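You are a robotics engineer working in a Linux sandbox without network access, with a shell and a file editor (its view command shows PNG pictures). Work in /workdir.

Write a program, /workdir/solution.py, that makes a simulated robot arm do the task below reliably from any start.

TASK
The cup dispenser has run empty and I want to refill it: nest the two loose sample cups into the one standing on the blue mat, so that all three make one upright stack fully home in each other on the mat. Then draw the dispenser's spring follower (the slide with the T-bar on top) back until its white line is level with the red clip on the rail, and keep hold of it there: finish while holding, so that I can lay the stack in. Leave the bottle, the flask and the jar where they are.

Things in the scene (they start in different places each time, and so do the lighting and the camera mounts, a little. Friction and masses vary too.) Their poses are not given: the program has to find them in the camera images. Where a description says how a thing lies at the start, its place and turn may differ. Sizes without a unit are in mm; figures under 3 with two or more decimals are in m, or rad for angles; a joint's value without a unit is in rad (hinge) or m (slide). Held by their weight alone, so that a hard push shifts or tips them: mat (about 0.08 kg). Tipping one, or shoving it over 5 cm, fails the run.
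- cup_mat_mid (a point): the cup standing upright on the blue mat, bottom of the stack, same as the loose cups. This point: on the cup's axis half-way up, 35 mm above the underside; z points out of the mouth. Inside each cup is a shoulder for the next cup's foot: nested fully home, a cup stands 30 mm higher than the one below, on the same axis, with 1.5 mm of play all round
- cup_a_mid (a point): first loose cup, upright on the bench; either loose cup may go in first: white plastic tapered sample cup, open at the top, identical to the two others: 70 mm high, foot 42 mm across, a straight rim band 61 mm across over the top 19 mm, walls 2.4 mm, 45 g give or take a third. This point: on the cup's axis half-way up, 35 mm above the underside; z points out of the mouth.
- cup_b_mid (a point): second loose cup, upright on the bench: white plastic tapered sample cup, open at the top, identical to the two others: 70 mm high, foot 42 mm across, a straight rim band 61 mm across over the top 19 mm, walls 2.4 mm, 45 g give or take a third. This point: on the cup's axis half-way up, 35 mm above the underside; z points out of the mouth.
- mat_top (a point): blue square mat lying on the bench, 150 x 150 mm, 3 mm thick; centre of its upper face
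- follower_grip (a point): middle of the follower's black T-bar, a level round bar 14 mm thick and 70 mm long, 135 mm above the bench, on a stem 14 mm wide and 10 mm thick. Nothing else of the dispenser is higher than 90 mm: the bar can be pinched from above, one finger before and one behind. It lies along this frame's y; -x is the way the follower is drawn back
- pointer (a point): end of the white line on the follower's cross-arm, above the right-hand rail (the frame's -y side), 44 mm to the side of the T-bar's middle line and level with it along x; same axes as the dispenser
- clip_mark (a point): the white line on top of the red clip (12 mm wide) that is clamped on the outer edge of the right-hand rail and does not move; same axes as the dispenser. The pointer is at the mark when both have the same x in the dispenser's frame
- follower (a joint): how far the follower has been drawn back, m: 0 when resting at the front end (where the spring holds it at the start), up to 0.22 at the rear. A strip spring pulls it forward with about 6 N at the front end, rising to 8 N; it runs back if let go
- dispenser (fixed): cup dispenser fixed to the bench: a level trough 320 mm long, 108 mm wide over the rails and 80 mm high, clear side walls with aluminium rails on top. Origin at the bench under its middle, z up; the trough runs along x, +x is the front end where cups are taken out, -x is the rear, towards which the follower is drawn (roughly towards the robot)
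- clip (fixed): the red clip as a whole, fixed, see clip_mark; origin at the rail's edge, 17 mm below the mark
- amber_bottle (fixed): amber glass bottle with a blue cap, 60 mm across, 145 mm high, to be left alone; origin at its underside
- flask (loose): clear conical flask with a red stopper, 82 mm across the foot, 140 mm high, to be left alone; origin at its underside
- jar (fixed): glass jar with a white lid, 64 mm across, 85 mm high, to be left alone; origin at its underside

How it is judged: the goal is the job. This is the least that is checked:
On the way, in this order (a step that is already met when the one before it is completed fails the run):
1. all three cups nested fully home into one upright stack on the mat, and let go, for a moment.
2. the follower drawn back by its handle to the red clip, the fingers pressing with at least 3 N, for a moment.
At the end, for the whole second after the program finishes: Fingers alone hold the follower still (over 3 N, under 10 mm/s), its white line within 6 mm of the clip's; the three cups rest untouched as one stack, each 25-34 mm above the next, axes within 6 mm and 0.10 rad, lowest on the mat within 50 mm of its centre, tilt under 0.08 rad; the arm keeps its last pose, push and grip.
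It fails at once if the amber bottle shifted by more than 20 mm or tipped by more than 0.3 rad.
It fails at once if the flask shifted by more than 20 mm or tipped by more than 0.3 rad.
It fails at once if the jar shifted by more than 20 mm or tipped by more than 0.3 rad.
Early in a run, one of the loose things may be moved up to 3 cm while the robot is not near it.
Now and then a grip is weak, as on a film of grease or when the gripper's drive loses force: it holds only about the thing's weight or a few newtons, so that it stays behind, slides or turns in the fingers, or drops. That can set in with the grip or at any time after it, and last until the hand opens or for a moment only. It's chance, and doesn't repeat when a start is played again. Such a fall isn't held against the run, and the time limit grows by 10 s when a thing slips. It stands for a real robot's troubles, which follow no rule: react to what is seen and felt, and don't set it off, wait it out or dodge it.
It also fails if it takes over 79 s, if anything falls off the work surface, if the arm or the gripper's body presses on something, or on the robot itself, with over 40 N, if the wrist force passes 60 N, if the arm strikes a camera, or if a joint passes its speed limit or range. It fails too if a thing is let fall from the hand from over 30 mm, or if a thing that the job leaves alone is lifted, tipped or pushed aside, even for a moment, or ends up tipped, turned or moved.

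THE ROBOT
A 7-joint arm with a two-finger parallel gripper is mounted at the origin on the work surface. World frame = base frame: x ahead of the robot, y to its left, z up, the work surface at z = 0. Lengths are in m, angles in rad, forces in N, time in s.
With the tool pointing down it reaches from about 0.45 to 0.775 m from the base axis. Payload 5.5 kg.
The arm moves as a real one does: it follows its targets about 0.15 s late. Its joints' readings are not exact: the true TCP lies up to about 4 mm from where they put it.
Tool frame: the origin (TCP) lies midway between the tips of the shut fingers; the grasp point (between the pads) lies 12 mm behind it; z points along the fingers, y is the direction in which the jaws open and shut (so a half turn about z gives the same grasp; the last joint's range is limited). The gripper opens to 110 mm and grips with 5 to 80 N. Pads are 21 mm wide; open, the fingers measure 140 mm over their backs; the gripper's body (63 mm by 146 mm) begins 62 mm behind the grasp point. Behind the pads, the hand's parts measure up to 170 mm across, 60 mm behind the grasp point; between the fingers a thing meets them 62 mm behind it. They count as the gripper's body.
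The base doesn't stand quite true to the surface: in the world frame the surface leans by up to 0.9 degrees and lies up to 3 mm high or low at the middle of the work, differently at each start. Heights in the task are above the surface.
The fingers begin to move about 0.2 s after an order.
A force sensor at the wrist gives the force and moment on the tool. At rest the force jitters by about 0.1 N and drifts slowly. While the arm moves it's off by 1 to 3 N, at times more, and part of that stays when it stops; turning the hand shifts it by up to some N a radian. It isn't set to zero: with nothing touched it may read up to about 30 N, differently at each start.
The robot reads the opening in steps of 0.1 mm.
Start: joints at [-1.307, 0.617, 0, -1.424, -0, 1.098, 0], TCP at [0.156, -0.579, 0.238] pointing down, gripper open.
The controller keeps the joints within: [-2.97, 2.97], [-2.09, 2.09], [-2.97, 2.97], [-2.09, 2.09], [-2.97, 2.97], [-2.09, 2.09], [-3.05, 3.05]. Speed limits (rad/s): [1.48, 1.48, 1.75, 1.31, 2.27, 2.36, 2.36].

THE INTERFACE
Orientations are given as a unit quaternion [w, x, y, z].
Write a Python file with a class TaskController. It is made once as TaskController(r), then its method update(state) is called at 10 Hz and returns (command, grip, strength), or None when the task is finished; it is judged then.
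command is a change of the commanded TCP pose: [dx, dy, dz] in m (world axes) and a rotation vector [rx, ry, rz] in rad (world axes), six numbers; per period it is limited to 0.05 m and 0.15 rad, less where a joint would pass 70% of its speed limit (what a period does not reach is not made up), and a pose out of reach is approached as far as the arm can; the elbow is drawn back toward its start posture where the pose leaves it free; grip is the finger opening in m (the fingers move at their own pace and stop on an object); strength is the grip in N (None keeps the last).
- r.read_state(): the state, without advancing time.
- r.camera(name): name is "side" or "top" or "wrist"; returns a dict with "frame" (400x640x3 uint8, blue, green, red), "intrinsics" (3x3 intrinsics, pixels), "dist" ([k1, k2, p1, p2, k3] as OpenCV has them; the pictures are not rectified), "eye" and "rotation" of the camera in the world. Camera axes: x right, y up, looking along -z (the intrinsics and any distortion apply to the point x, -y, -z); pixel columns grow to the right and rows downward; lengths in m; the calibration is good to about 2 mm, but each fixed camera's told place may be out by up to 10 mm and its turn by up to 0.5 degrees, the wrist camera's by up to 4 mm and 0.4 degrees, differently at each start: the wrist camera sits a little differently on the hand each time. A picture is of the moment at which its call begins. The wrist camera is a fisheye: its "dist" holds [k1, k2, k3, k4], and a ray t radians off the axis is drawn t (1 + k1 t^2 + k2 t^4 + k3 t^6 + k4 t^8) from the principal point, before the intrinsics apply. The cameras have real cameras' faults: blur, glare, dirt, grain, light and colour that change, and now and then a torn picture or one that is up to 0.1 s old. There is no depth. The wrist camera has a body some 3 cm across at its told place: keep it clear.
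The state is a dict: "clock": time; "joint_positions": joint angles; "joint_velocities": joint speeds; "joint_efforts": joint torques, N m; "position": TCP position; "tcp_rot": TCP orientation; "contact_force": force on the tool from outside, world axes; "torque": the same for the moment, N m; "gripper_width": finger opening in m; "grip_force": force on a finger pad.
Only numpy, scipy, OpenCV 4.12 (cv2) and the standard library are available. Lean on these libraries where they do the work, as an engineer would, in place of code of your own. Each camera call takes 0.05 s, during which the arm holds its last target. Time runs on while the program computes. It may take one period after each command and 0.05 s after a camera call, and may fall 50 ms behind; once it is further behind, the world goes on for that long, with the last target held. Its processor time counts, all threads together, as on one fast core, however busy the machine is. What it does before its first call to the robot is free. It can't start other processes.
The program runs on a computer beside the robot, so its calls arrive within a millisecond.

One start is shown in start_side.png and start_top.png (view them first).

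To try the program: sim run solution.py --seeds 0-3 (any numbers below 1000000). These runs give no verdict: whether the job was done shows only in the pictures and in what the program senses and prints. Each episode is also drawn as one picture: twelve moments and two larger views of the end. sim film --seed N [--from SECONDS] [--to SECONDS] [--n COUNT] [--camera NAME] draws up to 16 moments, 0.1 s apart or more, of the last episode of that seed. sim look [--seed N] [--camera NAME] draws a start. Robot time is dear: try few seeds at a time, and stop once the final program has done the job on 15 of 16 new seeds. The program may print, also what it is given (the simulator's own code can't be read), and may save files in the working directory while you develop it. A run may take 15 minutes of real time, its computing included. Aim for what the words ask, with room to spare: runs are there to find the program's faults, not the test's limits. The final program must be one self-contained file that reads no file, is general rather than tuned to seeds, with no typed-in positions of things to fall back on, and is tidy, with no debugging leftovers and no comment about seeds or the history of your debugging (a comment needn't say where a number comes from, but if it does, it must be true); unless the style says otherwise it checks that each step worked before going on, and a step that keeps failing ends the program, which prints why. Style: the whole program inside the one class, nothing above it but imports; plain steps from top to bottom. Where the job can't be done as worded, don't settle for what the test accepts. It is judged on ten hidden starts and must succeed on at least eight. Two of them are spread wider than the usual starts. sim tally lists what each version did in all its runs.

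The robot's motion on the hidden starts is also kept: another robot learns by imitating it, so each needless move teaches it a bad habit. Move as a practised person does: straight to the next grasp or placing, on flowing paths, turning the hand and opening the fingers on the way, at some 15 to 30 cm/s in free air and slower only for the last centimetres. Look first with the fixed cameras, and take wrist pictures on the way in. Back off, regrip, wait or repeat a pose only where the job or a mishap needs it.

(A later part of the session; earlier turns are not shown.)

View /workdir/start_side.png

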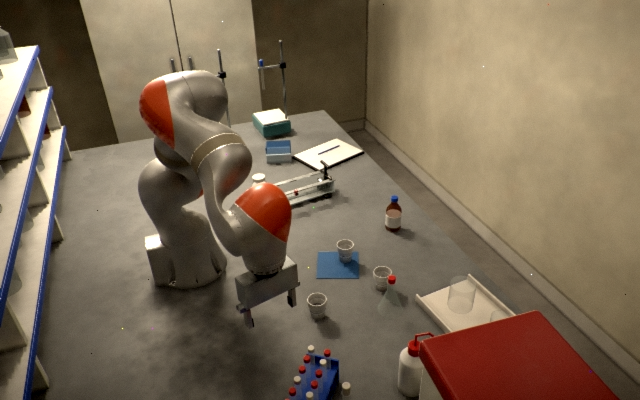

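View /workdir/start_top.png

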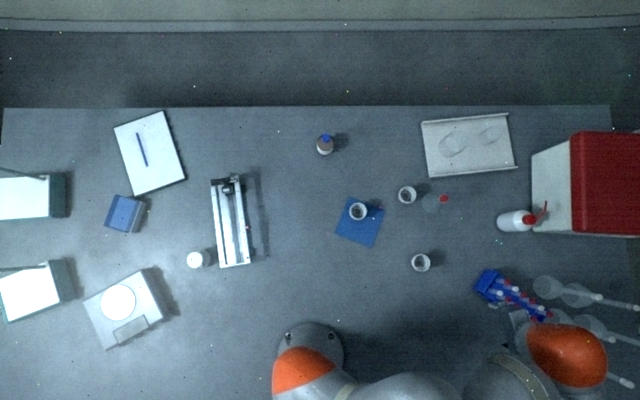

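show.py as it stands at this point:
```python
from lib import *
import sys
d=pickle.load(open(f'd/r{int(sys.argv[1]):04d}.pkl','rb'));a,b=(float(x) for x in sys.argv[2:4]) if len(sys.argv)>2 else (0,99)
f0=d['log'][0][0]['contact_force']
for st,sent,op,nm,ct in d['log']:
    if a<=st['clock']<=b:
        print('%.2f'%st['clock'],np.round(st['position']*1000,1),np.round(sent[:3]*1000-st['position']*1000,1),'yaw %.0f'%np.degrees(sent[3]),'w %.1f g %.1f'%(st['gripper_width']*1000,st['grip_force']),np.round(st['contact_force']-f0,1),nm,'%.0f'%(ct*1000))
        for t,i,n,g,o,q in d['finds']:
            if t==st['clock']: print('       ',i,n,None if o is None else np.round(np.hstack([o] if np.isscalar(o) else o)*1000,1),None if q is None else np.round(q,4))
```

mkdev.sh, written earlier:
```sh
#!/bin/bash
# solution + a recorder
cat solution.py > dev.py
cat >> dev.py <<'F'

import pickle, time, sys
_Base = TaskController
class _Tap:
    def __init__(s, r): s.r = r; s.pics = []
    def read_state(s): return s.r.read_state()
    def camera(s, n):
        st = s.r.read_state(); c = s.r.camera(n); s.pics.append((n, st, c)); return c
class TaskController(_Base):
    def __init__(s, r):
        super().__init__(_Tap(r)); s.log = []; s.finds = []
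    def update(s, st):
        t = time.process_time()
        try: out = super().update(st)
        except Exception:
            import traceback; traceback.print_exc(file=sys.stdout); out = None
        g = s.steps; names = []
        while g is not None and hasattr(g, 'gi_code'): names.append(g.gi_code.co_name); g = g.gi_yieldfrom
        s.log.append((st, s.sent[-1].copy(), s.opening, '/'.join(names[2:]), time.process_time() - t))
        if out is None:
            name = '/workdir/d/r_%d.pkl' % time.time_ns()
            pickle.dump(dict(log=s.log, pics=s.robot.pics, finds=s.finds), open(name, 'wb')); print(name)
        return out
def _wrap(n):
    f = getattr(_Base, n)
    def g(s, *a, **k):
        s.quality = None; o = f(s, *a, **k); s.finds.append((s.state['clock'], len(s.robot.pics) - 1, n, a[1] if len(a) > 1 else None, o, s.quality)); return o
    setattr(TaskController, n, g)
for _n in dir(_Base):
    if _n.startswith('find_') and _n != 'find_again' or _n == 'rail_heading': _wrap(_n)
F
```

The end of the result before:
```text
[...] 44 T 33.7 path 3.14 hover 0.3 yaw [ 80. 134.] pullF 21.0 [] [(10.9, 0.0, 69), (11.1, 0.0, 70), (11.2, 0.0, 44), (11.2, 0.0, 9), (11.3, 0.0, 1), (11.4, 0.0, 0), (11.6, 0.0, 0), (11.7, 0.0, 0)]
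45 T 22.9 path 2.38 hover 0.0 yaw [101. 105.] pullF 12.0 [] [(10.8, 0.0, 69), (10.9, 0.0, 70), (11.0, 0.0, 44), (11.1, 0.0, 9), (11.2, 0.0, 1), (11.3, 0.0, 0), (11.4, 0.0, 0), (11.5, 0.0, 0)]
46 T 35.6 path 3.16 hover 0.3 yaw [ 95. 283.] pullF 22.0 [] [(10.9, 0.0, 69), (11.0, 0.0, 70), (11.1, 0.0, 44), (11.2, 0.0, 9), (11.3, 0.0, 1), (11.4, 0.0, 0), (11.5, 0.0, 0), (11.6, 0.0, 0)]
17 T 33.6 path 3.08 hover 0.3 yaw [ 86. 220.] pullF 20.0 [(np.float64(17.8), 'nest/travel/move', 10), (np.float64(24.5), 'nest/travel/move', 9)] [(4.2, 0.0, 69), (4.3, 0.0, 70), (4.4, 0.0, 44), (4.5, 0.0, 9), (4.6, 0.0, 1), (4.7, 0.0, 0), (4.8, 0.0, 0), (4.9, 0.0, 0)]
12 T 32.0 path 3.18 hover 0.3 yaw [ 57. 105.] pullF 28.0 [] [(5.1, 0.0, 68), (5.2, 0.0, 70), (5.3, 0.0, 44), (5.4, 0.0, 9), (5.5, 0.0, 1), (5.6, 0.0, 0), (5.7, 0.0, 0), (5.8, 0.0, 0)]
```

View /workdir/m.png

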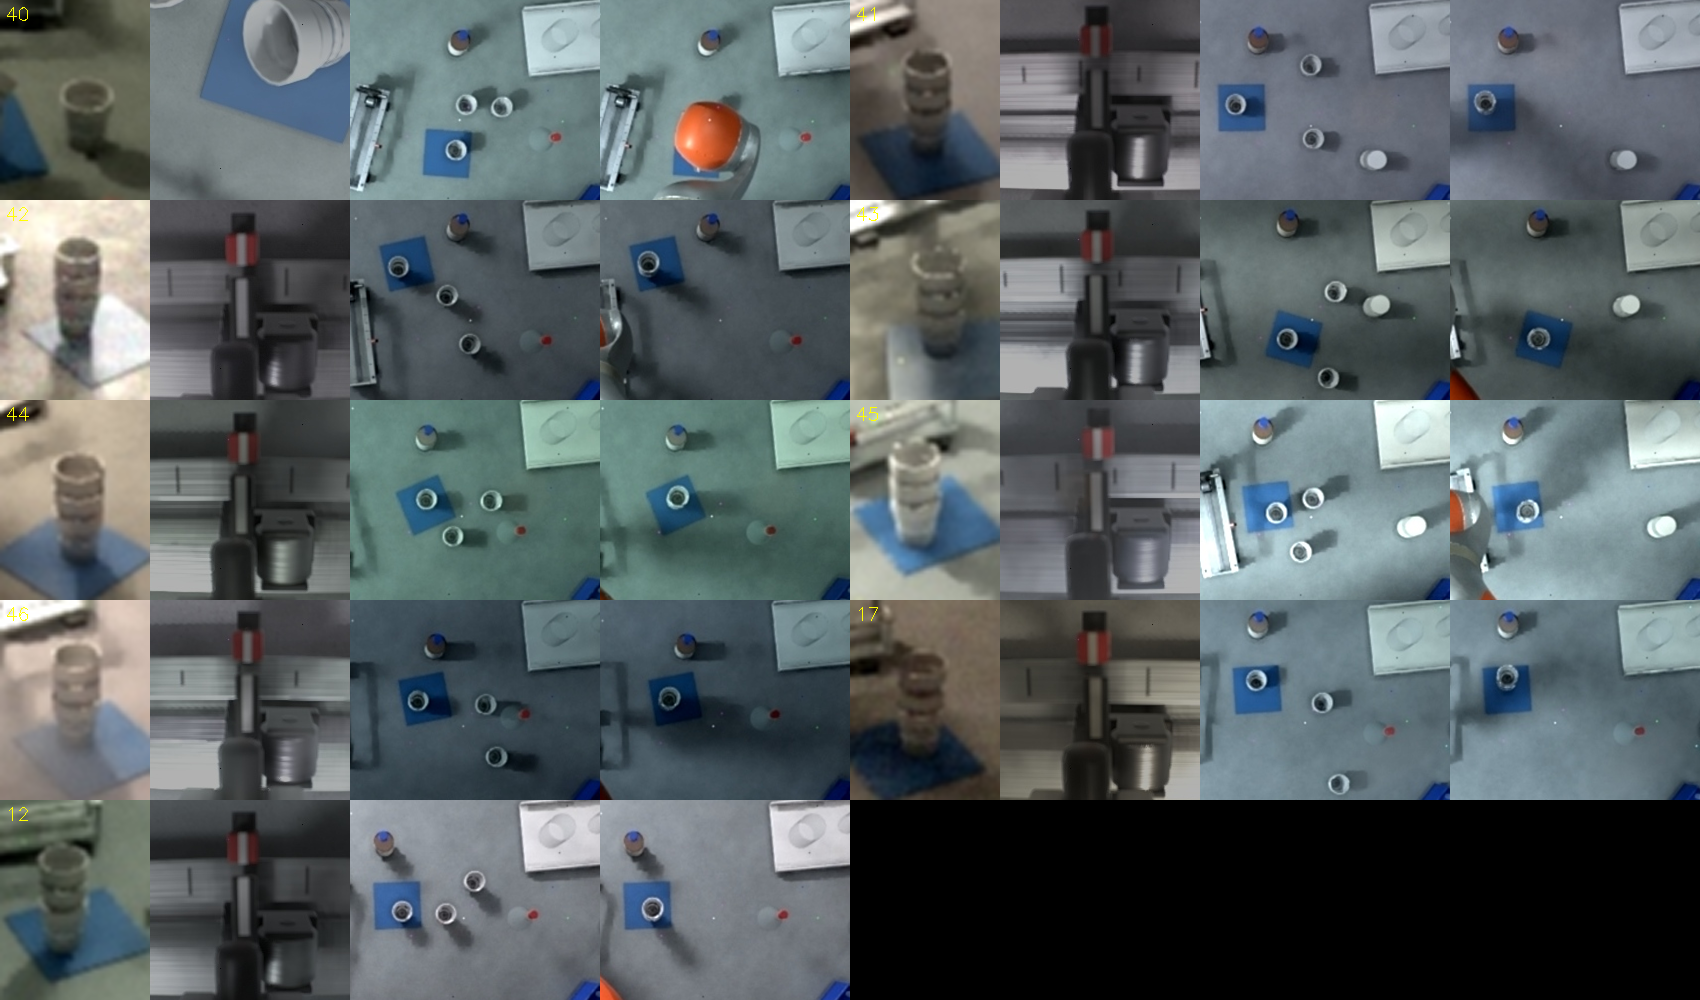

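```bash
cd /workdir && sed -n 1,520p solution.py
```

```bash
cd /workdir && sed -n 520,1020p solution.py
```

```bash
cd /workdir && python3 show.py 17 17.0 18.6; python3 show.py 17 24.0 25.0; cat mkdev.sh; cat summ.py; sim tally | tail -30
```

```text
from itertools import product
from types import SimpleNamespace

import cv2
import numpy as np
from scipy import ndimage
from scipy.optimize import least_squares
from scipy.spatial.transform import Rotation


class TaskController:
    """Nests the loose cups into the cup on the mat, then draws the follower back to the clip.

    The top camera gives the layout, the wrist camera refines each target on the way in.
    Every step is a generator that yields one command per period. A hand pose is
    (x, y, z, yaw, pitch): yaw is the heading of the tool's x axis, and pitch is the turn
    about the jaw axis, 0 when the tool points straight down.
    """

    PERIOD = 0.1
    FAST, NEAR, SLOW, CREEP = 0.26, 0.17, 0.09, 0.025  # m/s
    TURN_RATE = 1.2
    JOINT_RATES = np.array([0.8, 1.3, 1.3, 1.5])  # elbow and wrist
    SHOULDER_HEIGHT, UPPER_ARM, FOREARM, WRIST_TO_TIP = 0.36, 0.42, 0.40, 0.2835
    PAD_MIDDLE = 0.012  # behind the fingertips
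    TRIES = 5
    BODY_ROW = 360  # the gripper's body fills the wrist picture from here down

    CUP_HEIGHT, CUP_WIDTH, NEST_STEP, MAT_HEIGHT = 0.070, 0.061, 0.030, 0.003
    RIM_RADIUS = 0.029  # to the middle of the wall
    CUP_BITE = 0.021  # how far the fingertips reach below the rim
    BAND_MIDDLE = 0.0095  # below the rim
    FALLEN_HEIGHT, FALLEN_SLOPE = 0.028, 0.17  # of the middle and the axis of a cup on its side
    CUP_OPENING, CUP_FORCE = 0.088, 10.0

    BAR_HEIGHT, BAR_WIDTH, RAIL_HEIGHT, MARK_HEIGHT = 0.135, 0.014, 0.080, 0.090
    BAR_AT_REST = 0.136  # ahead of the dispenser's middle
    BAR_BITE = 0.014  # how far the fingertips reach below the bar's axis
    BAR_OPENING, BAR_FORCE = 0.060, 12.0

    # Points on the hand, in the tool frame: fingers, body, camera with its line of sight, wrist.
    HAND_POINTS = np.array([*product((-0.011, 0.011), (-0.059, -0.044, 0.044, 0.059), (0, -0.035)),
                            *product((-0.032, 0, 0.032), np.linspace(-0.085, 0.085, 9), (-0.072, -0.13)),
                            *product((-0.055, -0.08), (-0.025, 0.005), (-0.09,)),
                            *product((-0.1,), (-0.03, -0.01, 0.01), (-0.115, -0.155)),
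                            *product((-0.06, 0, 0.06), (-0.06, 0, 0.06), (-0.2, -0.28))])

    # Patterns for match(): rows of (x, y) that should be brighter and (x, y) darker, in mm.
    RIM_PATTERN = [(29 * np.cos(a), 29 * np.sin(a), r * np.cos(a), r * np.sin(a))
                   for a in np.arange(32) * np.pi / 16 for r in (25.7, 32.5)]
    FALLEN_PATTERN = ([(x, s * (y - 3), x, s * (y + 3)) for s in (-1, 1) for x, y in
                       ((-30, 22), (-21, 23), (-12, 24), (-3, 25), (6, 26), (18, 30), (24, 30), (30, 30))]
                      + [(32 * s, y, 41 * s, y) for s in (-1, 1) for y in (-15, -6, 6, 15)])
    BAR_PATTERN = ([(9 * s, y, 5 * s, y) for s in (-1, 1) for y in range(-10, 31, 8)]
                   + [(x, 44, x, 34) for x in (-3, 0, 3)])
    POINTER_PATTERN = ([(0, y, 4 * s, y) for s in (-1, 1) for y in range(-46, -33, 3)]
                       + [(8 * s, y, 4 * s, y) for s in (-1, 1) for y in (-48, -44)]
                       + [(x, -54, x, -50) for x in (-3, 3)] + [(0, -46, 0, -50)] * 2)
    CLIP_PATTERN = ([(4 * s, y, 0, y) for s in (-1, 1) for y in (-62, -59, -56)]
                    + [(4 * s, -59, 4 * s, y) for s in (-1, 1) for y in (-69, -50)])

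    def __init__(self, r):
        cv2.setNumThreads(1)
        self.robot = r
        self.state = None
        self.opening, self.strength = self.CUP_OPENING, self.CUP_FORCE
        self.nested = 0
        self.troubles = []
        self.top_error = None  # of the top camera's places, against the wrist camera's
        self.held = np.array([0, 0, -self.CUP_BITE])  # where the wrist camera sees a gripped cup's rim, tool frame
        self.steps = self.job()

    def update(self, state):
        self.state = state
        try:
            return next(self.steps), self.opening, self.strength
        except StopIteration:
            print("Done: the cups are stacked and the follower is held at the clip.")
        except RuntimeError as reason:
            print(f"Stopped: {reason}.")
        return None

    # ------------------------------------------------------------------ the job

    def job(self):
        self.start_motion()
        yield from self.survey()

        while self.loose:
            if fallen := [cup for cup in self.loose + [self.stack] if cup.fallen is not None]:
                cup = fallen[0]
                trouble = yield from self.stand_up(cup)
            else:
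                cup = self.next_cup()
                trouble = ((yield from self.pick(cup))
                           or (yield from self.nest(cup))
                           or (yield from self.let_go_of_cup(cup)))
            if trouble:
                self.report(trouble)
                yield from self.take_stock(cup)

        while trouble := (yield from self.grip_bar()) or (yield from self.pull_to_clip()):
            self.report(trouble)
            yield from self.let_go_of_bar()

    def report(self, trouble):
        """Tell of a step that failed, and give up if it keeps failing."""
        self.troubles.append(trouble)
        if self.troubles.count(trouble) >= self.TRIES:
            raise RuntimeError(f"{trouble}, {self.TRIES} times over")
        print(f"At {self.state['clock']:.1f} s {trouble}.")

    def survey(self):
        """Find everything in the top view."""
        for _ in range(self.TRIES):
            picture = self.picture("top")
            self.fixed = np.empty((0, 4))  # upright cylinders (x, y, radius, top) around what stays put
            if self.find_dispenser(picture):
                rings = self.cups_from_above(picture)
                self.find_flask_and_bottle(picture, [place for place, score in rings[:3] if score > 0.63])
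                cups = [place for place, score in rings if score > 0.63 or self.apart(place, self.fixed)][:3]
                on_mat = [self.blue_around(picture, place) for place in cups]
                if len(cups) == 3 and max(on_mat) > 0.08:
                    break
            yield self.command()
        else:
            raise RuntimeError("the top camera does not show the dispenser and three cups, one of them on the mat")
        self.mat = cups.pop(int(np.argmax(on_mat)))
        self.stack = self.target([*self.mat, self.CUP_HEIGHT + self.MAT_HEIGHT])
        self.loose = [self.target([*place, self.CUP_HEIGHT]) for place in cups]
        self.find_jar(picture)

    def next_cup(self):
        """The loose cup that is nearest, unless the other has more room for the fingers."""
        def merit(cup):
            room = self.best_turn(cup.at - [0, 0, self.CUP_BITE], cup)[1]
            return room - 0.02 * self.distance_to(cup)
        return max(self.loose, key=merit)

    # ------------------------------------------------------------------ the cups

    def pick(self, cup):
        """Grip a standing cup by its rim band. Returns what went wrong, if anything."""
        self.opening, self.strength = self.CUP_OPENING, self.CUP_FORCE
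        bite = np.array([0, 0, self.CUP_BITE])
        yaw = self.best_turn(cup.at - bite, cup)[0]
        neighbours = [other for other in [self.stack] + self.loose
                      if other is not cup and np.linalg.norm((other.at - cup.at)[:2]) < 0.13]
        cup.sightings, cup.sure = [], False

        def grasp():
            return self.jaws_around(cup.at, self.CUP_BITE, yaw)

        def watch():
            nonlocal yaw
            height = self.hand()[2] - cup.at[2]
            if self.distance_to(cup) > 0.14 or height < (0.04 if cup.sure else 0):
                return
            picture = self.picture("wrist")
            for thing in [cup] + neighbours:
                self.track_cup(thing, picture, 0.045 if thing is cup else 0.035)
            if cup.sure and self.top_error is None:
                self.correct_survey(cup)
            if height > 0.04 and self.clearance(grasp()[None], cup)[0] < 0.008:
                yaw = self.best_turn(cup.at - bite, cup)[0]

        yield from self.travel(grasp, 0.095, watch, cup)
        if not (yield from self.line_up(grasp, self.CUP_BITE + 0.02, watch, cup)):
            return "the cup is not where it was expected"
        if not (yield from self.reach_in(grasp, self.CUP_BITE + 0.02, watch, cup)):
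            return "the fingers could not get down around the cup"
        if not self.stack.sure:
            self.look_for_shifts(cup)
        if not (yield from self.close_fingers(self.CUP_WIDTH)):
            return "the fingers did not close on the rim band"
        return None

    def track_cup(self, cup, picture, reach):
        seen = self.find_rim(picture, cup.at, reach, 0.02)
        others = [other.at for other in [self.stack] + self.loose if other is not cup]
        if seen is not None and all(np.linalg.norm((seen - other)[:2]) > 0.04 for other in others):
            self.note(cup, seen)

    def correct_survey(self, cup):
        """Apply the top camera's error, as the wrist camera finds it on one cup, to the other things."""
        error = cup.at - cup.surveyed
        if np.linalg.norm(error[:2]) > 0.02:  # more likely the cup was moved
            error[:2] = 0
        self.top_error = error
        for other in [self.stack] + self.loose:
            if not other.sightings:
                other.at += error
        self.bar.at[:2] += error[:2]
        self.mat = self.mat + error[:2]
        self.fixed[:, :2] += error[:2]

    def look_for_shifts(self, gripped):
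        """Follow any other cup that the top camera now shows somewhere else."""
        places = [place for place, score in self.cups_from_above(self.picture("top")) if score > 0.58]
        for cup in [self.stack] + self.loose:
            near = [place for place in places if np.linalg.norm(place - cup.surveyed[:2]) < 0.04]
            if near and cup is not gripped and not cup.sure:
                cup.at[:2] = near[0] + self.top_error[:2]

    def nest(self, cup):
        """Carry the gripped cup to the stack and seat it. Returns what went wrong, if anything."""
        stack = self.stack
        stack.sightings, stack.sure = stack.sightings[-1:] if self.nested else [], False
        reach = 0.015 if self.nested else 0.045
        self.held[2] = -self.CUP_BITE
        entry = self.CUP_HEIGHT - self.NEST_STEP  # from the foot at the rim to fully home
        yaw = self.best_turn(stack.at + [0, 0, self.NEST_STEP - self.CUP_BITE], cup, stack)[0]
        tool = self.rotation([0, 0, 0, yaw, 0])
        start = self.lead.copy()
        weak = unseen = 0

        def home():
            return np.r_[stack.at + [0, 0, self.NEST_STEP] - tool.apply(self.held), yaw, 0]

        def watch():
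            nonlocal weak, unseen
            weak = weak + 1 if self.grip_is_weak() else 0
            if self.cup_is_lost() or (weak > 1 and self.hand()[2] < start[2] + 0.008):
                return True
            if self.distance_to(stack) < 0.04 and self.hand()[2] > home()[2] + entry + 0.003:
                picture = self.picture("wrist")
                self.measure_held(picture)
                self.note(stack, self.find_rim(self.without_held_cup(picture), stack.at, reach, 0.012))
                unseen += not stack.sightings
                if not stack.sightings and 3 < unseen < 9:  # go on a little: it is hidden behind the held cup
                    stack.at = stack.at + tool.apply([0.008, 0, 0])
            return False

        load = self.cup_outline(self.held, [0, 0, -1])
        while (yield from self.travel(home, entry + 0.05, watch, cup, load)) and not self.cup_is_lost():
            self.report("the grip on the cup is weak")
            self.halt(start)
            yield from self.settle(0.003)
            if self.cup_is_lost() or not (yield from self.regrip(self.CUP_WIDTH)):
                return "the cup slipped out of the fingers"
            weak = 0

        while not self.cup_is_lost():
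            if (yield from self.line_up(home, entry + 0.010, watch, stack)):
                yield from self.set_down(home())
                if not self.cup_is_lost() and self.hand()[2] - home()[2] < 0.009:
                    return None
            if not self.cup_is_lost():
                self.report("the cup caught before it was home" if stack.sure else "the cup on the mat is not in view")
                stack.sightings, stack.sure = [], False
                yield from self.move(lambda: home() + self.raised(entry + 0.06), self.NEAR)
                yield from self.settle(0.01)
        return "the cup slipped out of the fingers"

    def let_go_of_cup(self, cup):
        """Open the fingers and see that the cup stays home. Returns what went wrong, if anything."""
        yield from self.open_fingers(self.CUP_OPENING)
        clear = self.lead + self.raised(0.045)
        for _ in range(8):
            top = self.find_rim(self.picture("wrist"), self.stack.at + [0, 0, self.NEST_STEP], 0.008, 0.008)
            if top is not None:
                self.count_as_nested(cup, top)
                return None
            self.advance(clear, self.NEAR)
            yield self.command()
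        return "the cup was not seen to be home"

    def count_as_nested(self, cup, top):
        self.stack.at, self.stack.sightings, self.stack.sure = top, [top], True
        self.loose = [other for other in self.loose if other is not cup]
        self.nested += 1

    # ------------------------------------------------------------------ after a mishap with a cup

    def take_stock(self, cup):
        """Rise and find out where a cup is now, and whether it has knocked another one over."""
        spot = self.hand()[:2]
        if self.cup_is_lost():  # the shut fingers may be inside a cup
            clear = np.r_[spot, self.lead[2] + 0.04, self.lead[3:]]
            yield from self.move(lambda: clear, self.NEAR)
            yield from self.settle(0.025)
        self.opening = self.CUP_OPENING
        cup.sightings, cup.sure = [], False

        def still_standing():
            if self.hand()[2] > cup.at[2] + 0.02:
                self.track_cup(cup, self.picture("wrist"), 0.045)
            return cup.sure

        if cup.fallen is None and self.distance_to(cup) < 0.05:
            above = np.r_[cup.at + [0, 0, 0.1], self.lead[3], 0]
            yield from self.move(lambda: above, self.NEAR, still_standing)
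            for _ in range(4):
                if cup.sure or still_standing():
                    return
                yield self.command()

        yield from self.look_from(spot)
        missing = [cup]
        for other in self.loose + [self.stack]:
            if other is not cup and other.fallen is None and np.linalg.norm(other.at[:2] - spot) < 0.15:
                if not self.in_place(other, cup):
                    yield from self.look_from(other.at)
                    if not self.in_place(other, cup):
                        missing.insert(0, other)
        missing = [one for one in missing if any(one is other for other in self.loose + [self.stack])]
        if missing and missing[0] is self.stack and self.nested:
            raise RuntimeError("the stack was knocked over, or a cup lies askew in it")

        while missing:
            centre = self.stack.at[:2] if missing[0] is self.stack else spot
            for offset in ((0, 0), (0, -0.14), (0.1, 0.1), (-0.1, 0.1)):
                if self.find_stray(missing, centre):
                    break
                yield from self.look_from(centre + offset)
            else:
                if not self.find_stray(missing, centre):
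                    raise RuntimeError("a cup has fallen where it cannot be found, or lies askew in another")
            missing.pop(0)

    def look_from(self, place):
        """Bring the hand to rest high over a place."""
        distance = np.linalg.norm(place[:2])
        view = np.r_[place[:2] * np.clip(distance, 0.46, 0.7) / distance, 0.26, self.lead[3], 0]
        if self.lead[2] < 0.19:
            clear = np.r_[self.lead[:2], 0.19, self.lead[3:]]
            yield from self.move(lambda: clear, self.NEAR)
        yield from self.move(lambda: view, self.FAST)
        yield from self.settle()

    def in_place(self, cup, dropped):
        """Whether a cup still stands about where it was; the dropped one may have gone home in the stack."""
        picture = self.picture("wrist")
        if cup is self.stack:
            top = self.find_rim(picture, cup.at + [0, 0, self.NEST_STEP], 0.04, 0.011)
            if top is not None:
                self.count_as_nested(dropped, top)
                return True
        rim = self.find_rim(picture, cup.at, 0.04, 0.011)
        if rim is not None:
            cup.at, cup.sightings = rim, [rim]
        return rim is not None

    def find_stray(self, missing, centre):
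        """Search around a place for the first of the missing cups, standing or on its side."""
        cup = missing[0]
        known = self.obstacles(*missing)
        angles = np.arange(16) * np.pi / 8
        picture = self.without(self.picture("wrist"), [
            np.array([[x + (radius + 0.008) * np.cos(a), y + (radius + 0.008) * np.sin(a), z]
                      for a, z in product(angles, (top / 2, top))]) for x, y, radius, top in known])
        reach = 0.08 if cup is self.stack else 0.22
        bench = self.bench_height()
        rim = self.find_rim(picture, np.r_[centre, bench + self.CUP_HEIGHT], reach, 0.012)
        if rim is not None and self.apart(rim, known) and cup is not self.stack:
            cup.at, cup.fallen = rim, None
            return True
        lying = self.find_fallen(picture, np.r_[centre, bench + self.FALLEN_HEIGHT], reach, np.arange(0, 6.2, 0.26), 3)
        if lying is None or not self.apart(lying[0], known):
            return False
        cup.at, cup.fallen = lying
        return True

    def stand_up(self, cup):
        """Grip a fallen cup with the hand leaning one way, and set it upright with the hand leaning the other."""
        self.opening, self.strength = self.CUP_OPENING, self.CUP_FORCE
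        yield from self.look_from(cup.at)
        lying = self.find_fallen(self.picture("wrist"), cup.at, 0.03, cup.fallen + np.arange(-0.3, 0.31, 0.04), 1)
        if lying is None:
            return "the fallen cup is not where it was expected"
        (cup.at, cup.fallen), cup.sure = lying, True
        grasp, place, load = self.plan_standing_up(cup)

        yield from self.travel(lambda: grasp, 0.08, lambda: False, cup)
        yield from self.settle(0.005)
        if not (yield from self.reach_in(lambda: grasp, 0.08, lambda: False, cup)):
            return "the fingers could not get down around the fallen cup"
        if not (yield from self.close_fingers(self.CUP_WIDTH)):
            return "the fingers did not close on the fallen cup's rim band"
        if (yield from self.travel(lambda: place, 0.04, self.cup_is_lost, cup, load)):
            return "the fallen cup slipped out of the fingers"
        yield from self.settle(0.005)
        yield from self.set_down(place)
        if self.cup_is_lost():
            return "the fallen cup slipped out of the fingers"
        yield from self.open_fingers(self.CUP_OPENING)
        band = place[:3] - self.rotation(place).apply([0, 0, self.PAD_MIDDLE])
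        cup.at, cup.fallen = band + [0, 0, self.BAND_MIDDLE], None
        clear = self.lead + self.raised(0.09)
        yield from self.move(lambda: clear, self.NEAR)
        return None

    def plan_standing_up(self, cup):
        """The poses at which to grip a fallen cup and to stand it, and its outline in the tool frame."""
        rim, axis = self.cup_pose(cup)
        if cup is self.stack:
            spots = [np.r_[self.mat, self.MAT_HEIGHT]]
        else:
            spots = [np.r_[radius * np.cos(angle), radius * np.sin(angle), 0]
                     for radius, angle in product((0.5, 0.55, 0.6, 0.65), np.arange(-0.7, 0.2, 0.1))]
            spots = [spot for spot in spots if np.linalg.norm(spot[:2] - self.mat) > 0.15]
        standing = np.array(spots) + [0, 0, self.bench_height() + self.CUP_HEIGHT - self.BAND_MIDDLE]

        def pinching(bands, yaws, pitch):
            poses = np.array([[*band, yaw, pitch] for band, yaw in product(bands, yaws)])
            poses[:, :3] += self.rotation(poses).apply([0, 0, self.PAD_MIDDLE])
            return poses

        options = []
        for half_turns, lean in product(range(-2, 4), (0.7, 0.55, 0.4, 0.2, 0.0)):
            side = -1 if half_turns % 2 else 1
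            grasp = pinching([rim - self.BAND_MIDDLE * axis], [cup.fallen + half_turns * np.pi], side * lean)[0]
            room = self.clearance(grasp[None], cup)[0]
            if room > 0.002 and self.within_reach(self.lead, grasp):
                options.append((min(room, 0.015) + 0.01 * lean - 0.001 * abs(grasp[3] - self.lead[3]), side, grasp))

        for _, side, grasp in sorted(options, key=lambda option: -option[0]):
            load = self.rotation(grasp).inv().apply(self.cup_outline(rim, axis) - grasp[:3])
            places = pinching(standing, grasp[3] + np.arange(-3, 3.1, 0.5),
                              grasp[4] - side * (np.pi / 2 - self.FALLEN_SLOPE))
            room = np.minimum(self.clearance(places, cup, load=load), 0.035)
            merit = room - 0.04 * np.linalg.norm(places[:, :2] - grasp[:2], axis=1) - 0.003 * abs(places[:, 3] - grasp[3])
            for best in np.argsort(-merit):
                if room[best] > 0.012 and self.within_reach(grasp, places[best]):
                    return grasp, places[best], load
        raise RuntimeError("the hand has no room to stand the fallen cup up")

    def cup_pose(self, cup):
        """The centre of a cup's rim, and the axis that points out of its mouth."""
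        if cup.fallen is None:
            return cup.at, np.array([0, 0, 1])
        axis = Rotation.from_euler("ZY", [cup.fallen, -self.FALLEN_SLOPE]).apply([1, 0, 0])
        return cup.at + axis * self.CUP_HEIGHT / 2, axis

    def bench_height(self):
        return 0.0 if self.top_error is None else self.top_error[2]

    # ------------------------------------------------------------------ the follower

    def grip_bar(self):
        """Pinch the T-bar with the camera over the right-hand rail. Returns what went wrong, if anything."""
        bar = self.bar
        bar.sightings, bar.sure = [], False
        self.clip = self.target(bar.at - 0.2 * self.forward())  # until it is seen, head for the rear
        headings = []

        def grasp():
            # Slightly to the rear, where the follower can give way to the closing fingers.
            return self.jaws_around(bar.at - 0.002 * self.forward(), self.BAR_BITE, self.heading + np.pi / 2)

        def watch():
            if self.distance_to(bar) < 0.10 and self.hand()[2] > bar.at[2] + (0.035 if bar.sure else 0.005):
                self.opening, self.strength = self.BAR_OPENING, self.BAR_FORCE
                picture = self.picture("wrist")
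                if self.note(bar, self.find_bar(picture)):
                    headings.append(self.rail_heading(picture))
                    self.heading = np.median(headings)
                    self.note(self.clip, self.find_clip(picture))

        yield from self.travel(grasp, 0.08, watch, bar)
        if not (yield from self.line_up(grasp, self.BAR_BITE + 0.025, watch, bar)):
            return "the T-bar is not where it was expected"
        if not (yield from self.reach_in(grasp, self.BAR_BITE + 0.025, watch, bar)):
            return "the fingers could not get down around the T-bar"
        self.free_force = self.state["contact_force"]
        if not (yield from self.close_fingers(self.BAR_WIDTH)):
            return "the fingers did not close on the T-bar"
        return None

    def pull_to_clip(self):
        """Draw the gripped follower back until the white lines are level. Returns what went wrong, if anything."""
        forward = self.forward()
        across = np.array([[-forward[1], forward[0], 0], [0, 0, 1]])
        pointer = 0.0  # how far the white line is ahead of the hand
        level = weak = regrips = 0
        for _ in range(70):
            pinched = abs(self.state["gripper_width"] - self.BAR_WIDTH) < 0.003
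            weak = 0 if pinched and not self.grip_is_weak() else weak + 1
            if self.state["gripper_width"] < self.BAR_WIDTH / 2 or (weak > 2 and regrips == 2):
                return "the grip on the T-bar gave way"
            if weak > 2:
                self.report("the grip on the T-bar is weak")
                yield from self.regrip(self.BAR_WIDTH)  # the front finger holds the follower meanwhile
                weak, regrips = 0, regrips + 1
                continue

            picture = self.picture("wrist")
            hand = picture.hand[:3]
            line = self.find_pointer(picture, np.r_[hand[:2], self.bar.at[2]])
            clip = self.find_clip(picture)
            self.note(self.clip, clip)
            slow = np.linalg.norm(self.lead[:3] - hand) < 0.015
            if line is not None and slow and not weak:
                pointer = (line - hand) @ forward

            # Give way sideways and in height, where the rails lead.
            load = across @ (self.state["contact_force"] - self.free_force)
            give = np.r_[1.5e-5 * (load - np.clip(load, -3, 3)) @ across, 0, 0]
            self.lead, self.recent = self.lead + give, [pose + give for pose in self.recent]
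            left = (self.clip.at - self.lead[:3]) @ forward - pointer
            if abs(left) > 0.0008 and not weak:
                self.advance(self.lead + np.r_[left * forward, 0, 0], np.clip(5 * abs(left), 0.08, self.FAST))

            still = np.linalg.norm(self.lead[:3] - hand) < 0.002
            in_line = line is not None and clip is not None and abs((clip - line) @ forward) < 0.0025
            level = level + 1 if still and in_line and not weak else 0
            if level >= 2:
                return None
            yield self.command()
        return "the white lines could not be brought level"

    def let_go_of_bar(self):
        """Lead the follower back to its rest if it is still between the fingers, and open them."""
        if self.opening == 0 and self.state["gripper_width"] > self.BAR_WIDTH / 2:
            rest = self.lead + np.r_[(self.bar.at - self.lead[:3]) @ self.forward() * self.forward(), 0, 0]
            yield from self.move(lambda: rest, self.NEAR)
            yield from self.settle(0.003)
        yield from self.open_fingers(self.BAR_OPENING)
        clear = self.lead + self.raised(0.05)
        yield from self.move(lambda: clear, self.NEAR)
```

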